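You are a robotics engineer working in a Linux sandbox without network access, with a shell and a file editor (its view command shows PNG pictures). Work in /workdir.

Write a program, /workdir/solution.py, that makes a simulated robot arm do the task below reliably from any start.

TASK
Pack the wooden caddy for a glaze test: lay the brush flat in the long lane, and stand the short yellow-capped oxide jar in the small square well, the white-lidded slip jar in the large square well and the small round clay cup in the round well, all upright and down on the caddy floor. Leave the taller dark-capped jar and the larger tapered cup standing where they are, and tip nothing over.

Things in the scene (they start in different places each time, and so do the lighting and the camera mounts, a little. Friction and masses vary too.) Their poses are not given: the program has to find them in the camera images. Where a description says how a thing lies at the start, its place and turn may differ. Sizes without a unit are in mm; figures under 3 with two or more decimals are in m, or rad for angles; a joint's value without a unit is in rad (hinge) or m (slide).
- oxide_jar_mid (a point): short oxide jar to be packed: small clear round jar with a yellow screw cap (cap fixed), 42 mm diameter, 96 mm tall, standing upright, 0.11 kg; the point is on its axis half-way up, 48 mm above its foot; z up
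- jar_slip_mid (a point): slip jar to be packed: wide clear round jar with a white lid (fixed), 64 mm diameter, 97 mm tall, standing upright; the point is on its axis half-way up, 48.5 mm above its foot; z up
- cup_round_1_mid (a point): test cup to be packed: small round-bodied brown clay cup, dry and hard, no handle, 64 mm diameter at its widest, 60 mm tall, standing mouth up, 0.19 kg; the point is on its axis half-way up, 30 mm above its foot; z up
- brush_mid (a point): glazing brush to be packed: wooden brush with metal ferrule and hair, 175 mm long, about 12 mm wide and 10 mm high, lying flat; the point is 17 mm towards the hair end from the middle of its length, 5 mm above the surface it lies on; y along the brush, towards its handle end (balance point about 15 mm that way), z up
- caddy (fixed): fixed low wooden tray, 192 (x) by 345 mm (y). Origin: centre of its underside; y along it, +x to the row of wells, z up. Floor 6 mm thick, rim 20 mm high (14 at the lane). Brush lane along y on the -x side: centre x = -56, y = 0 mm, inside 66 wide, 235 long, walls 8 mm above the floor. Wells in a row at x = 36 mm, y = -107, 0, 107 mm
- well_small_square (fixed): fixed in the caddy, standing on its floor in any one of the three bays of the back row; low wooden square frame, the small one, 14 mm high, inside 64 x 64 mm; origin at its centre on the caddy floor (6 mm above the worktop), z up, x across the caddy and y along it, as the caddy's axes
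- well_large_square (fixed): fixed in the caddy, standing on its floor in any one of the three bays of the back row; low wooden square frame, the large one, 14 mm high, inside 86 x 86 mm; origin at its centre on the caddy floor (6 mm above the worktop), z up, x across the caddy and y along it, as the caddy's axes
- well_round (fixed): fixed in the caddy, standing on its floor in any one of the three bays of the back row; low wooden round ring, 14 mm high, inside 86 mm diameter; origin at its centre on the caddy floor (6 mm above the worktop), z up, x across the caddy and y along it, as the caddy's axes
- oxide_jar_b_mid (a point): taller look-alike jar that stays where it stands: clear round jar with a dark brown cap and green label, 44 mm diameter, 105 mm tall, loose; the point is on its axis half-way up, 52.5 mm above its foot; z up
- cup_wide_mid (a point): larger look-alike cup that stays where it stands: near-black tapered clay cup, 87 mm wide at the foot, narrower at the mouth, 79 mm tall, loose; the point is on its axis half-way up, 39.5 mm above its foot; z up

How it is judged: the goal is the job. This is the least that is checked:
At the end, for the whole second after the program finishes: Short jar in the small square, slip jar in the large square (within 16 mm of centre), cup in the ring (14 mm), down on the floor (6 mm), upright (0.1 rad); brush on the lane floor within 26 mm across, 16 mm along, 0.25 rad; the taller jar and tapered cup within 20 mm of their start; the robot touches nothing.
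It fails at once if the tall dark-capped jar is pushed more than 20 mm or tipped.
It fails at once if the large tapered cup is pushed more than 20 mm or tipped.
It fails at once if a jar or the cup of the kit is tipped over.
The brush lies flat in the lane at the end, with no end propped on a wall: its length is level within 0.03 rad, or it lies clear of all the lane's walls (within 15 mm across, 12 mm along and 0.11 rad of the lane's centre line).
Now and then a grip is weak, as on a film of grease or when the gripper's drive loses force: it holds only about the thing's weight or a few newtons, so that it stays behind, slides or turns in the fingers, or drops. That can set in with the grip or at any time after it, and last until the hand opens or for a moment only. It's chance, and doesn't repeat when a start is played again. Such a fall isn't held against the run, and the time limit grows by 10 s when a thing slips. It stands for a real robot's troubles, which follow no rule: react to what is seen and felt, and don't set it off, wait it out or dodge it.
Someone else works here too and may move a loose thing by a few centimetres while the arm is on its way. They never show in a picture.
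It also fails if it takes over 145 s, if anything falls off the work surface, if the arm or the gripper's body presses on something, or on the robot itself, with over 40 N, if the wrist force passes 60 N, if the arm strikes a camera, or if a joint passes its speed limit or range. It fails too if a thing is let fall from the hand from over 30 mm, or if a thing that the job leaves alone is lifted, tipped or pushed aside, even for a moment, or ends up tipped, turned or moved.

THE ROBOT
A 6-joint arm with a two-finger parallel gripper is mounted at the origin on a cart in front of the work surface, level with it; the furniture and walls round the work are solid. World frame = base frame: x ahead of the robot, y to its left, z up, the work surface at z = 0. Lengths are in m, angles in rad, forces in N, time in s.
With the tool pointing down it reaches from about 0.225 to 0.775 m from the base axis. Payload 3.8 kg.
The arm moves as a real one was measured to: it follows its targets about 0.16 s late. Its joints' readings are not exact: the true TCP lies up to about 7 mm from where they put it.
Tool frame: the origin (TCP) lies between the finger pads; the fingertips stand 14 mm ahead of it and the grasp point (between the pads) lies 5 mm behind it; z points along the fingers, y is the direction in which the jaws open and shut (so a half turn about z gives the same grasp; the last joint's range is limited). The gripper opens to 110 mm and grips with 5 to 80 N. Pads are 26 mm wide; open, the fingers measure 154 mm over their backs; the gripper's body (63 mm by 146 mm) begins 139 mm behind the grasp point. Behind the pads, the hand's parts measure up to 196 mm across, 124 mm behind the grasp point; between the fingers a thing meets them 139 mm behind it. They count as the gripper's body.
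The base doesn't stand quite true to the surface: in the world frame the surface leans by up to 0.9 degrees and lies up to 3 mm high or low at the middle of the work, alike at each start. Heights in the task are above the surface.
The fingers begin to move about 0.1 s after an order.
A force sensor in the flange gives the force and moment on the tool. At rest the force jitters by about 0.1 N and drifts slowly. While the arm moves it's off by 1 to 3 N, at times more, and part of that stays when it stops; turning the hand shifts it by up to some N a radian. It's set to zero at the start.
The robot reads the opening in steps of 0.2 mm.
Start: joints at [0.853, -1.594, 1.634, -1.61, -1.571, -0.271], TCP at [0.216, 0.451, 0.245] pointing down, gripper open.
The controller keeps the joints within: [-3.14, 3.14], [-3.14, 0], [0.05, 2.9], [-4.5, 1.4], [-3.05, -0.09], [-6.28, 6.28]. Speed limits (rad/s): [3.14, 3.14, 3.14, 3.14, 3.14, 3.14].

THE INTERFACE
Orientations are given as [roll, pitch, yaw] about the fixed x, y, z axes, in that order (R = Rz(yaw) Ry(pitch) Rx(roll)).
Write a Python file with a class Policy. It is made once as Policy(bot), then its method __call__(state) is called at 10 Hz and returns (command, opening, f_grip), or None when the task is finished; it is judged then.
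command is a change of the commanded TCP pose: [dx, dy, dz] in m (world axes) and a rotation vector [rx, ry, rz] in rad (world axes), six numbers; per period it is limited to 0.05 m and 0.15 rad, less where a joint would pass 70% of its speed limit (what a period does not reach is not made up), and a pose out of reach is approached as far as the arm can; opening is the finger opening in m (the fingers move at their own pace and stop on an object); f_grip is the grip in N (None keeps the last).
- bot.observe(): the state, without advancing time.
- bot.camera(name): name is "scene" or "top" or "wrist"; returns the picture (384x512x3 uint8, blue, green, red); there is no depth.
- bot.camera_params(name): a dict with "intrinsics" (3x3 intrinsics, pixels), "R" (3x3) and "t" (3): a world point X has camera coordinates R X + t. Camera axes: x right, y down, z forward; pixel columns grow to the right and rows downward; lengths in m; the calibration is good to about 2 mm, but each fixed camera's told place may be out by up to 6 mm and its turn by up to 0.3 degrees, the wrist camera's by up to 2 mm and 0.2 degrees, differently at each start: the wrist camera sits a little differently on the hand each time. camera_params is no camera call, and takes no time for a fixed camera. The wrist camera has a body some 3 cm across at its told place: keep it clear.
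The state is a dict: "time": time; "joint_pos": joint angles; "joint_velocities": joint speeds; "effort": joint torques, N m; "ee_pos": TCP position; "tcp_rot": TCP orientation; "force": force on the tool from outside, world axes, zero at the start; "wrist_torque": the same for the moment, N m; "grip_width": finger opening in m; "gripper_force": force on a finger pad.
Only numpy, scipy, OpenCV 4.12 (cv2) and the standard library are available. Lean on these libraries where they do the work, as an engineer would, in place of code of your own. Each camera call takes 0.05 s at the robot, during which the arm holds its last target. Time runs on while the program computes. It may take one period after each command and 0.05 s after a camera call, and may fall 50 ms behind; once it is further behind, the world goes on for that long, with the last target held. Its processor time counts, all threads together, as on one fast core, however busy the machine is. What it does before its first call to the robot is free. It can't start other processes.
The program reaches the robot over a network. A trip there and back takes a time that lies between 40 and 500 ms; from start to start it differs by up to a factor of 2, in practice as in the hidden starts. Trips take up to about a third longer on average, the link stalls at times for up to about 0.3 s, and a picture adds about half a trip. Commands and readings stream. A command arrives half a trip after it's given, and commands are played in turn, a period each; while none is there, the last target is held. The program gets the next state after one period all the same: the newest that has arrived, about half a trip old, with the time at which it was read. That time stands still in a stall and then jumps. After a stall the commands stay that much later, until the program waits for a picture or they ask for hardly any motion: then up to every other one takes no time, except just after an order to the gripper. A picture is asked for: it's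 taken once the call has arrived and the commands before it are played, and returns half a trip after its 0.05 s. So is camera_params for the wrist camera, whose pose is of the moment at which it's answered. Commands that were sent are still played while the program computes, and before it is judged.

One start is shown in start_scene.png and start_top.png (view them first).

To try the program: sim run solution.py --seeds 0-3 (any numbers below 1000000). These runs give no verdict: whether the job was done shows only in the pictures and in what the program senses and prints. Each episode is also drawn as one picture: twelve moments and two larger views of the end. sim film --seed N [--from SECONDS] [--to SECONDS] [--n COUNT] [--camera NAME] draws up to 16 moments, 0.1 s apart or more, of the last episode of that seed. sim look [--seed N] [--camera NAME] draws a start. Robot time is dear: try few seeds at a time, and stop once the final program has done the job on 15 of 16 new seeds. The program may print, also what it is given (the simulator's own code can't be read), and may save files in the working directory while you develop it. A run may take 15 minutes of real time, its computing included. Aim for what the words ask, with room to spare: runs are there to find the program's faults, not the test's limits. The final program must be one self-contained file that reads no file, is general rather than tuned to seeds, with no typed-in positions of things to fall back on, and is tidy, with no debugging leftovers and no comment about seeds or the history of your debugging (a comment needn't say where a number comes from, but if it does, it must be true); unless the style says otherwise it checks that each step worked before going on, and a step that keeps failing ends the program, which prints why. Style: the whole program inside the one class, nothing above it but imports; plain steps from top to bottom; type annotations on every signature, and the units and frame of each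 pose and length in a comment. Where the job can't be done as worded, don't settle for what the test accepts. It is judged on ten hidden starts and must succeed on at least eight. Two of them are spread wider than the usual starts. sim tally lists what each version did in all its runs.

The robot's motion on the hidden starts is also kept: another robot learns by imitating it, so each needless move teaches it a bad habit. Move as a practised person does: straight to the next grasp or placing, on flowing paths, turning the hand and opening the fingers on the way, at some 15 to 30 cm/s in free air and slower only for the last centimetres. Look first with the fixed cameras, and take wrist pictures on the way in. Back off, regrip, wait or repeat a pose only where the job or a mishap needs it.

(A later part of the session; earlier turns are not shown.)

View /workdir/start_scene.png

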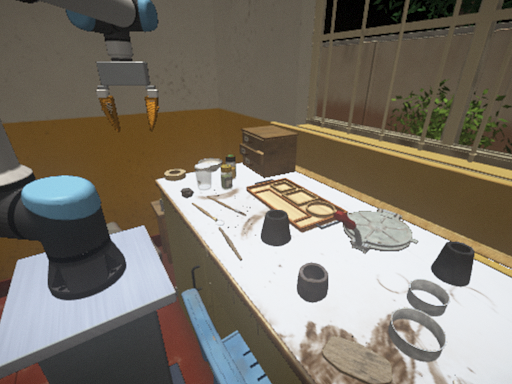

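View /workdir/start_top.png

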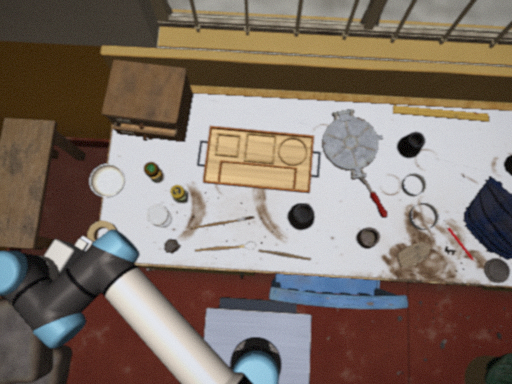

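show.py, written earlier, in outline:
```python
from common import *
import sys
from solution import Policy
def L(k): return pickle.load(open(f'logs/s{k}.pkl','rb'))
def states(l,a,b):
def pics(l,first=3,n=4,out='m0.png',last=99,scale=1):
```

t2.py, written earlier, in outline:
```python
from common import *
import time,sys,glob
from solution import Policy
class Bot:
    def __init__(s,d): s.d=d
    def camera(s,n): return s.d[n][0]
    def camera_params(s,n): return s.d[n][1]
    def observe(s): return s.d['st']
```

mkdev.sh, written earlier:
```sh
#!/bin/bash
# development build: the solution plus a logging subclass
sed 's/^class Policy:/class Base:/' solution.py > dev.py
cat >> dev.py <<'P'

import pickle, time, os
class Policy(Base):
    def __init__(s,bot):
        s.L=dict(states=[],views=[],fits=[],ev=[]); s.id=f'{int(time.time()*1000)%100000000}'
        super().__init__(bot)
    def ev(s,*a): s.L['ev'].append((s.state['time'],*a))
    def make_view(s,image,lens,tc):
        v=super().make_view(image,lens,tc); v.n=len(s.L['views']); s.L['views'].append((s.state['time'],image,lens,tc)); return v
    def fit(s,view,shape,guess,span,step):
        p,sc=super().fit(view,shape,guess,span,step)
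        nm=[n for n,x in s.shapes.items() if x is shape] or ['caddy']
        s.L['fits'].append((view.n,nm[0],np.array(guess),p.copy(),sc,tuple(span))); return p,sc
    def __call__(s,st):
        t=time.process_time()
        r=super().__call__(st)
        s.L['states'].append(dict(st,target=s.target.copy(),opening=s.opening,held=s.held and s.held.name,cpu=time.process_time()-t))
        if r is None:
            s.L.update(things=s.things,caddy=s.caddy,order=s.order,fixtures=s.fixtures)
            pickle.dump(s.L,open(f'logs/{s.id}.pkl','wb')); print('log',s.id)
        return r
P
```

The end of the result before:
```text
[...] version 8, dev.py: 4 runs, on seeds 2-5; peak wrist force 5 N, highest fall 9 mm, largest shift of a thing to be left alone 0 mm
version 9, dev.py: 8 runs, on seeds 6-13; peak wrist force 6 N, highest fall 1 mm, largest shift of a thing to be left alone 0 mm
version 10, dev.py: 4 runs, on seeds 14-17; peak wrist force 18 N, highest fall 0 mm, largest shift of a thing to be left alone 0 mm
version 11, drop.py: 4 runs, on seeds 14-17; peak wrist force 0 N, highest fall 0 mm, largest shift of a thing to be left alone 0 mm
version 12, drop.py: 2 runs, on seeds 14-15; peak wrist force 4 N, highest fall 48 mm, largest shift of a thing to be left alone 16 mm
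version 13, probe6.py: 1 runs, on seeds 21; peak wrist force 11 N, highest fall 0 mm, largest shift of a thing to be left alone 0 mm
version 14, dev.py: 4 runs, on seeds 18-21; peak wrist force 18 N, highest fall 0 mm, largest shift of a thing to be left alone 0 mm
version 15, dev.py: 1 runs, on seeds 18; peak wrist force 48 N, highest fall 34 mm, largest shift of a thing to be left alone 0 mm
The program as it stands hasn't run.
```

```bash
cd /workdir && export OMP_NUM_THREADS=1 OPENBLAS_NUM_THREADS=1 && cat mkdev.sh common.py && python3 -c "
from show import *
l=L(18)
print(l['things'],l['caddy'],l['order'])
print(np.round(l['fixtures'],3))
for i,v in enumerate(l['views']): print(i,v[0])
pics(l,0,4,'m0.png',15)
"; sim look --seed 18 --camera scene
```

View /workdir/m0.png

```text
#!/bin/bash
# development build: the solution plus a logging subclass
sed 's/^class Policy:/class Base:/' solution.py > dev.py
cat >> dev.py <<'P'

import pickle, time, os
class Policy(Base):
    def __init__(s,bot):
        s.L=dict(states=[],views=[],fits=[],ev=[]); s.id=f'{int(time.time()*1000)%100000000}'
        super().__init__(bot)
    def ev(s,*a): s.L['ev'].append((s.state['time'],*a))
    def make_view(s,image,lens,tc):
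        v=super().make_view(image,lens,tc); v.n=len(s.L['views']); s.L['views'].append((s.state['time'],image,lens,tc)); return v
    def fit(s,view,shape,guess,span,step):
        p,sc=super().fit(view,shape,guess,span,step)
        nm=[n for n,x in s.shapes.items() if x.edges is shape.edges] or [n+' fallen' for n,x in s.shapes.items() if getattr(x,'fallen',None) is shape] or ['caddy']
        s.L['fits'].append((view.n,nm[0],np.array(guess),p.copy(),sc,tuple(span))); return p,sc
    def __call__(s,st):
        t=time.process_time()
        r=super().__call__(st)
        s.L['states'].append(dict(st,target=s.target.copy(),opening=s.opening,held=s.held and s.held.name,cpu=time.process_time()-t))
        if r is None:
            s.L.update(things=s.things,caddy=s.caddy,order=s.order,fixtures=s.fixtures)
            pickle.dump(s.L,open(f'logs/{s.id}.pkl','wb')); print('log',s.id)
        return r
P
import cv2,numpy as np,pickle
np.set_printoptions(precision=4,suppress=True,linewidth=160)
def load(k): return pickle.load(open(f'starts/s{k}.pkl','rb'))
def ortho(im,cp,z,x0=.28,x1=.80,y0=-.45,y1=.5,res=.001):
    xs=np.arange(x1,x0,-res);ys=np.arange(y1,y0,-res)
    X,Y=np.meshgrid(xs,ys,indexing='ij')
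    P=np.stack([X,Y,X*0+z],-1)@cp['R'].T+cp['t'];P=P@cp['intrinsics'].T
    return cv2.remap(im,(P[...,0]/P[...,2]).astype('f4'),(P[...,1]/P[...,2]).astype('f4'),cv2.INTER_CUBIC)
def grid(I,n):
    I=list(I)+[I[0]*0]*(-len(I)%n)
    return np.vstack([np.hstack(I[i:i+n]) for i in range(0,len(I),n)])
def ray(cp,uv):
    C=-cp['R'].T@cp['t'];d=cp['R'].T@np.linalg.solve(cp['intrinsics'],np.r_[uv,1]);return C,d/np.linalg.norm(d)
def tri(*obs):
    A=np.zeros((3,3));b=np.zeros(3)
    for cp,uv in obs:
        C,d=ray(cp,uv);M=np.eye(3)-np.outer(d,d);A+=M;b+=M@C
    X=np.linalg.solve(A,b)
    return X,[round(1000*np.linalg.norm(np.cross(X-ray(cp,uv)[0],ray(cp,uv)[1])),1) for cp,uv in obs]
def proj(cp,X):
    P=(np.asarray(X)@cp['R'].T+cp['t'])@cp['intrinsics'].T;return P[...,:2]/P[...,2:]
{'tall jar': array([0.4245, 0.25  , 0.0044, 0.    ]), 'tapered cup': array([ 0.4327, -0.185 ,  0.0044,  0.    ]), 'cup': array([0.58  , 0.3668, 0.0044, 0.    ]), 'brush': array([0.5236, 0.0766, 0.0104, 4.584 ]), 'oxide jar': array([ 0.6011, -0.0383,  0.0104,  0.    ])} [0.5796 0.0714 0.0044 6.1548] ('oxide jar', 'cup', 'slip jar')
[[ 0.816 -0.545  1.571  0.06   0.     0.005 -1.     0.2  ]
 [ 0.884 -0.605  3.142  0.068  0.     0.005 -1.     0.2  ]
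 [ 0.944 -0.545 -1.438  0.061  0.     0.005 -1.     0.2  ]
 [ 0.876 -0.485  0.     0.06   0.     0.005 -1.     0.2  ]
 [ 0.723  0.591  0.     0.204  0.     0.005 -1.     0.2  ]
 [ 0.52   0.561  1.571  0.03   0.     0.005 -1.     0.2  ]
 [ 0.534  0.527  2.863  0.015  0.     0.005 -1.     0.2  ]
 [ 0.558  0.505  2.078  0.021  0.     0.005 -1.     0.2  ]
 [ 0.624  0.485  3.106  0.056  0.     0.005 -1.     0.2  ]
 [ 0.671  0.473  0.896  0.013  0.     0.005 -1.     0.2  ]
 [ 0.66   0.361  1.532  0.102  0.     0.005 -1.     0.2  ]
 [ 0.792  0.253  3.098  0.136  0.     0.005 -1.     0.2  ]
 [ 0.928  0.419 -1.571  0.172  0.     0.005 -1.     0.2  ]
 [ 0.337  0.281  0.     0.     0.     0.014 -1.     0.03 ]
 [ 0.263 -0.117  0.     0.     0.     0.028 -1.     0.03 ]
 [ 0.261 -0.201  0.     0.     0.     0.032 -1.     0.03 ]
 [ 0.445 -0.329  0.     0.     0.     0.015  0.164  0.194]
 [ 0.46  -0.325  0.     0.     0.     0.015  0.152  0.182]
 [ 0.476 -0.32   0.     0.     0.     0.015  0.14   0.17 ]
 [ 0.491 -0.316  0.     0.     0.     0.015  0.128  0.158]
 [ 0.506 -0.312  0.     0.     0.     0.015  0.116  0.146]
 [ 0.522 -0.307  0.     0.     0.     0.015  0.104  0.134]
 [ 0.537 -0.303  0.     0.     0.     0.015  0.092  0.122]
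 [ 0.552 -0.298  0.     0.     0.     0.015  0.08   0.11 ]
 [ 0.568 -0.294  0.     0.     0.     0.015  0.068  0.098]]
0 0.0
1 0.0
2 0.0
3 3.1667
4 5.9583
5 7.2
6 9.15
7 13.2917
8 14.4833
9 17.2167
picture: /workdir/pics/look_9.png
```

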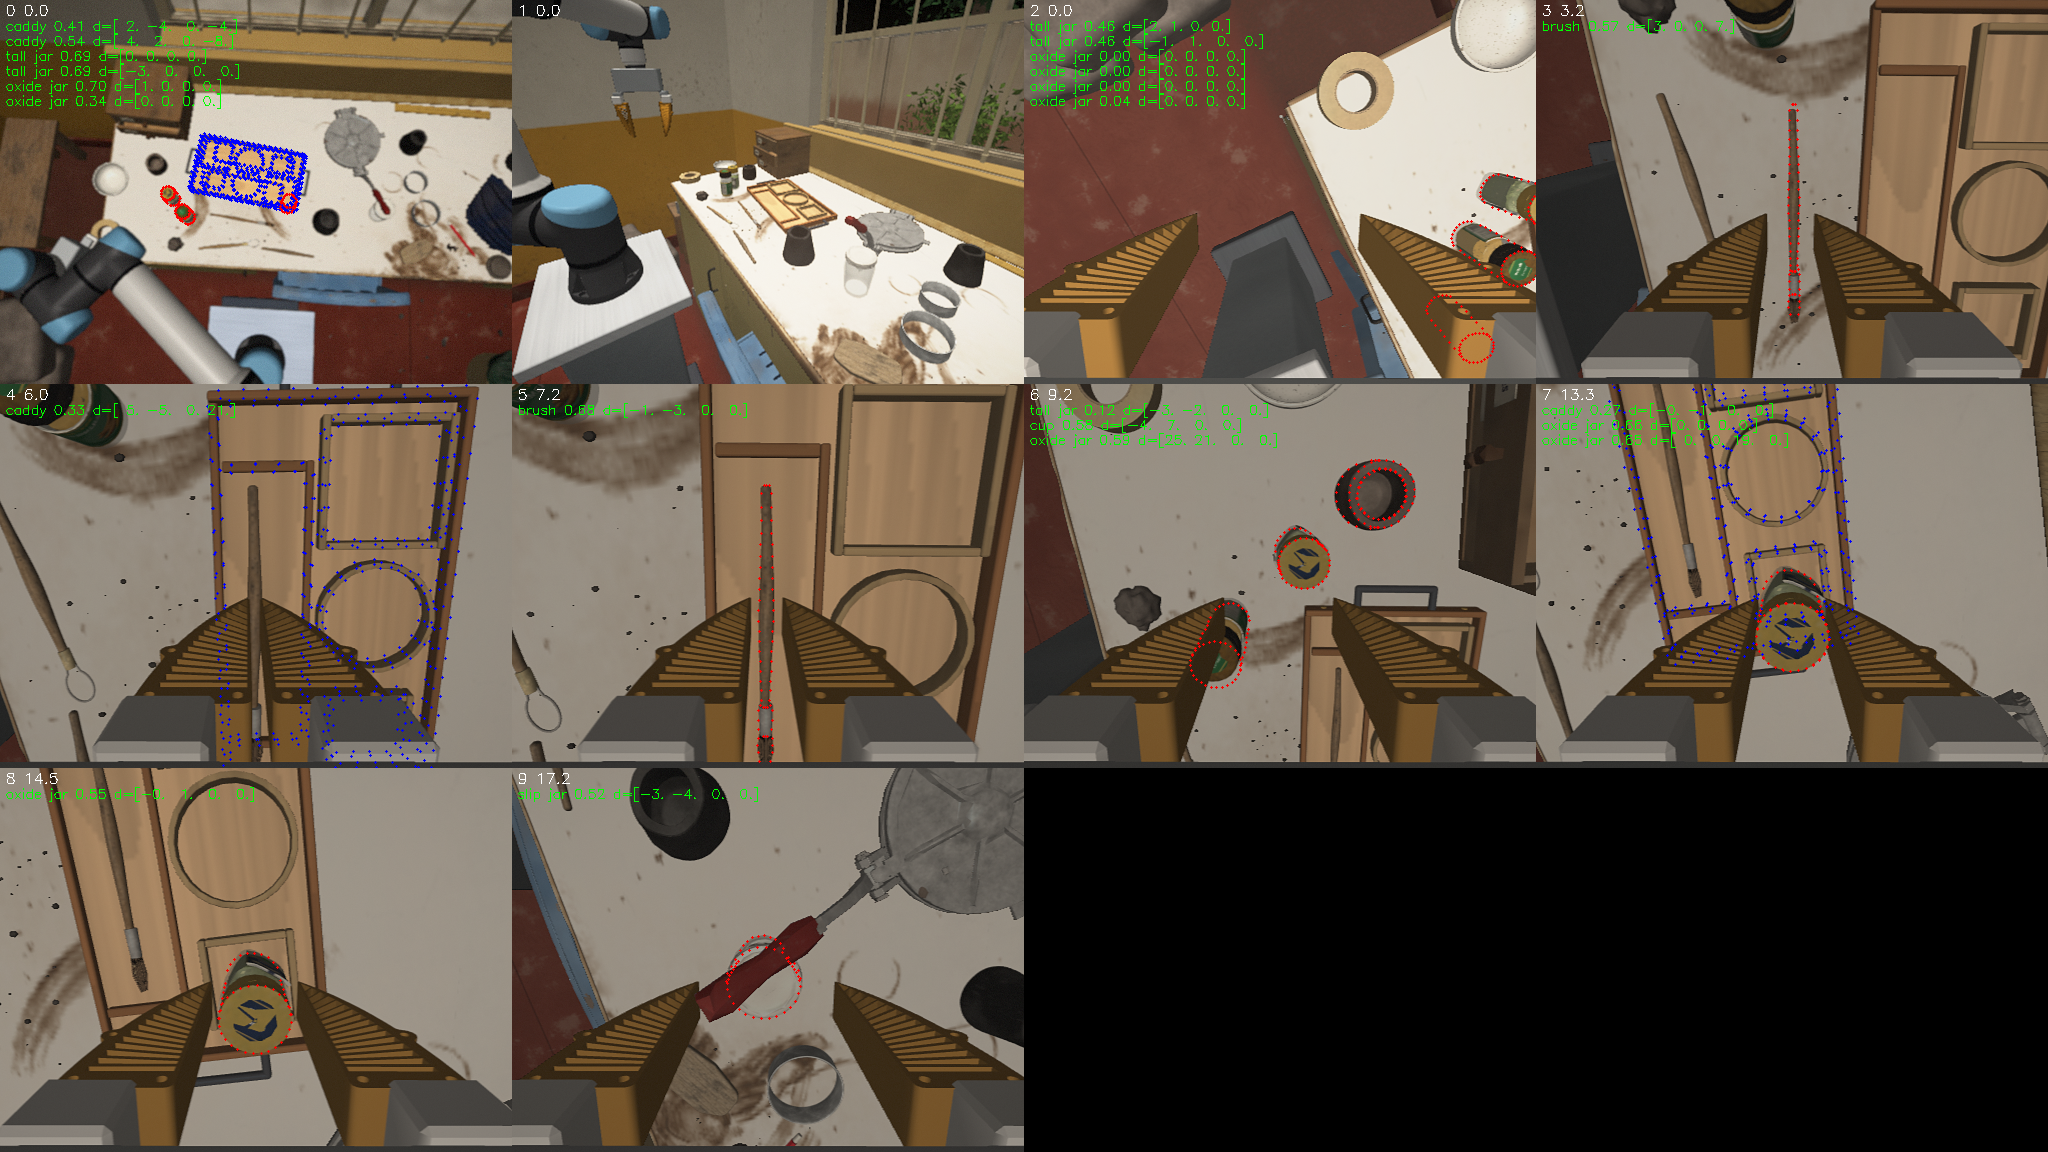

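```bash
cd /workdir && export OMP_NUM_THREADS=1 OPENBLAS_NUM_THREADS=1 && cat > t13.py <<'E'
from t2 import *
for k in range(24):
    P,d,r,t=start(k)
    lv=np.array([f for f in P.fixtures if f[6]>0])
    if not len(lv): print(k,'none'); continue
    a=np.r_[lv[0,:2],lv[0,6:].mean()];b=np.r_[lv[-1,:2],lv[-1,6:].mean()]
    out=[]
    for n,p in P.things.items():
        u=(b-a)[:2]/np.linalg.norm((b-a)[:2]);s=(p[:2]-a[:2])@u;l=u[0]*(p[1]-a[1])-u[1]*(p[0]-a[0])
        dd=np.hypot(*(lv[:,:2]-p[:2]).T).min()
        if dd<.13: out.append(f'{n} along {s*1e3:.0f} lat {l*1e3:.0f}')
    print(k,np.round(a,3),np.round(b,3),f'slope {np.arcsin((a-b)[2]/.16):.2f}',out)
E
python3 t13.py; python3 -c "
from show import *
l=L(18)
I=[]
for i,(x,y) in ((0,(375,190)),(1,(352,228)),(9,(250,200))):
    t,im,lens,tc=l['views'][i]; s=8 if i<2 else 3; h=300//s
    c=cv2.resize(im[y-h:y+h,x-h:x+h],(600,600),interpolation=cv2.INTER_CUBIC);k=600/(2*h)
    for f in l['fixtures']:
        if f[6]>0:
            X=np.r_[f[:2],f[6:].mean(),1];u=lens@tc@X;cv2.circle(c,(int((u[0]/u[2]-x+h+.5)*k),int((u[1]/u[2]-y+h+.5)*k)),int(lens[0,0]*.015/u[2]*k),(0,255,0),1)
    I.append(c)
cv2.imwrite('m0.png',np.hstack(I))
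"
```

View /workdir/m0.png

```text
0 [ 0.437 -0.331  0.185] [ 0.559 -0.298  0.087] slope 0.66 ['tapered cup along 43 lat 79', 'slip jar along -68 lat 33']
1 [ 0.438 -0.323  0.181] [ 0.561 -0.285  0.085] slope 0.64 ['oxide jar along 2 lat 122']
2 [ 0.438 -0.334  0.176] [ 0.56  -0.294  0.081] slope 0.64 ['tall jar along -3 lat 123']
3 [ 0.433 -0.339  0.183] [ 0.555 -0.3    0.087] slope 0.65 ['slip jar along 107 lat 91']
4 [ 0.431 -0.326  0.187] [ 0.552 -0.289  0.089] slope 0.65 ['cup along -2 lat 81']
5 [ 0.433 -0.33   0.187] [ 0.555 -0.296  0.089] slope 0.66 ['oxide jar along 49 lat 57']
6 [ 0.433 -0.33   0.192] [ 0.555 -0.296  0.094] slope 0.66 ['tall jar along -36 lat 116']
7 [ 0.434 -0.333  0.185] [ 0.556 -0.297  0.087] slope 0.65 ['slip jar along -16 lat 107']
8 [ 0.433 -0.334  0.189] [ 0.559 -0.298  0.098] slope 0.61 ['slip jar along 94 lat 76']
9 [ 0.438 -0.333  0.181] [ 0.56  -0.294  0.086] slope 0.64 ['tapered cup along -21 lat 117']
10 [ 0.435 -0.327  0.188] [ 0.558 -0.292  0.092] slope 0.65 ['slip jar along 103 lat 90']
11 [ 0.429 -0.331  0.184] [ 0.551 -0.297  0.086] slope 0.66 ['slip jar along -23 lat 3']
12 [ 0.435 -0.327  0.181] [ 0.557 -0.295  0.082] slope 0.66 ['cup along 22 lat 79']
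13 [ 0.443 -0.332  0.178] [ 0.565 -0.294  0.082] slope 0.64 ['slip jar along 43 lat 108']
14 [ 0.434 -0.324  0.187] [ 0.556 -0.292  0.088] slope 0.66 []
15 [ 0.438 -0.332  0.178] [ 0.56  -0.296  0.081] slope 0.66 ['tapered cup along -25 lat 115']
16 [ 0.428 -0.337  0.187] [ 0.549 -0.304  0.087] slope 0.68 []
17 [ 0.433 -0.325  0.189] [ 0.554 -0.292  0.09 ] slope 0.67 ['cup along 72 lat 97']
18 [ 0.439 -0.324  0.18 ] [ 0.562 -0.29   0.082] slope 0.65 ['slip jar along 17 lat -23']
19 [ 0.438 -0.326  0.177] [ 0.559 -0.293  0.078] slope 0.67 ['tapered cup along 29 lat 119']
20 [ 0.432 -0.34   0.186] [ 0.555 -0.304  0.091] slope 0.64 ['cup along -101 lat 68']
21 [ 0.439 -0.328  0.187] [ 0.56  -0.294  0.087] slope 0.67 ['oxide jar along 22 lat 106', 'cup along -47 lat 35']
22 [ 0.431 -0.336  0.181] [ 0.554 -0.298  0.087] slope 0.63 ['tapered cup along -9 lat 87']
23 [ 0.431 -0.335  0.187] [ 0.552 -0.301  0.087] slope 0.67 ['oxide jar along 113 lat 113']
```

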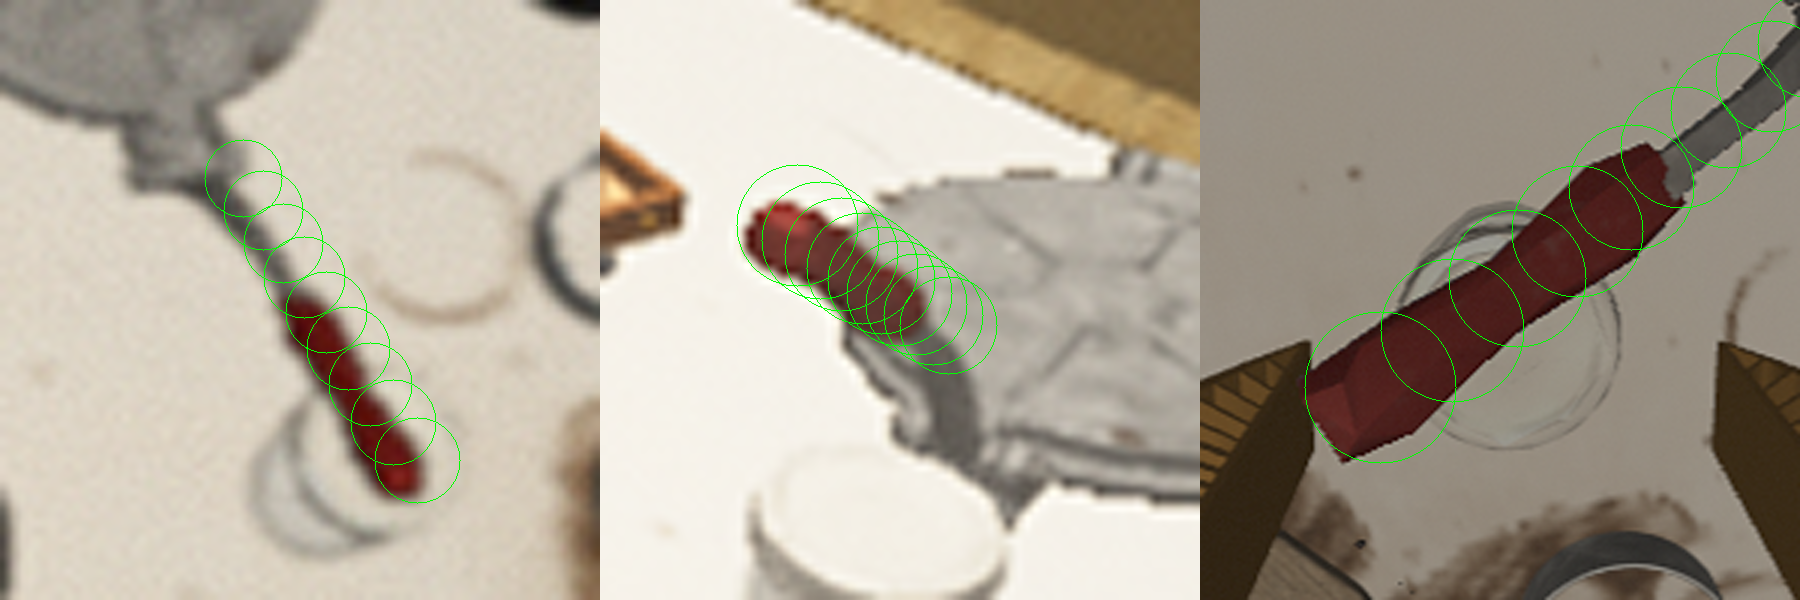

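```bash
cd /workdir && export OMP_NUM_THREADS=1 OPENBLAS_NUM_THREADS=1 && cp solution.py v2.py && python3 - <<'E'
from show import *
for k in (18,19,20):
    l=L(k);(t,a,la,ta),(t,b,lb,tb)=l['views'][:2]
    cp=lambda l,t:dict(intrinsics=l,R=t[:,:3],t=t[:,3])
    print([round(s['cpu'],2) for s in l['states'] if s['cpu']>.04])
l=L(18);(t,a,la,ta),(t,b,lb,tb)=l['views'][:2];t,c,lc,tc=l['views'][9]
print('disc centre',tri((cp(la,ta),(353,137)),(cp(lc,tc),(463,58))))
print('hinge',tri((cp(la,ta),(361,168)),(cp(lc,tc),(360,103))))
print('hinge3',tri((cp(lb,tb),(366,250)),(cp(lc,tc),(360,103))))
print('disc3',tri((cp(lb,tb),(381,228)),(cp(la,ta),(353,137))))
o=ortho(a,cp(la,ta),.03,x0=.35,x1=.85,y0=-.55,y1=-.1,res=.0007)
for x in np.arange(.35,.85,.05): cv2.putText(o,f'{x:.2f}-',(0,int((.85-x)/.0007)+4),0,.45,(255,0,0))
for y in np.arange(-.55,-.1,.05): cv2.putText(o,f'|{y:.2f}',(int((-.1-y)/.0007),12),0,.45,(255,0,0))
cv2.imwrite('m0.png',np.hstack([o,cv2.resize(b[170:310,300:480],(918,o.shape[0]),interpolation=cv2.INTER_CUBIC)]))
E
```

View /workdir/m0.png

```text
[0.63, 0.05, 0.08, 0.25, 0.25, 0.25, 0.25]
[0.69]
[0.59, 0.05, 0.06]
disc centre (array([ 0.7254, -0.2722, -0.0233]), [np.float64(1.3), np.float64(1.3)])
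hinge (array([ 0.6045, -0.2905,  0.0061]), [np.float64(4.7), np.float64(4.7)])
hinge3 (array([ 0.6042, -0.2951,  0.0086]), [np.float64(7.5), np.float64(7.5)])
disc3 (array([ 0.7126, -0.2661,  0.0204]), [np.float64(5.5), np.float64(5.5)])
```

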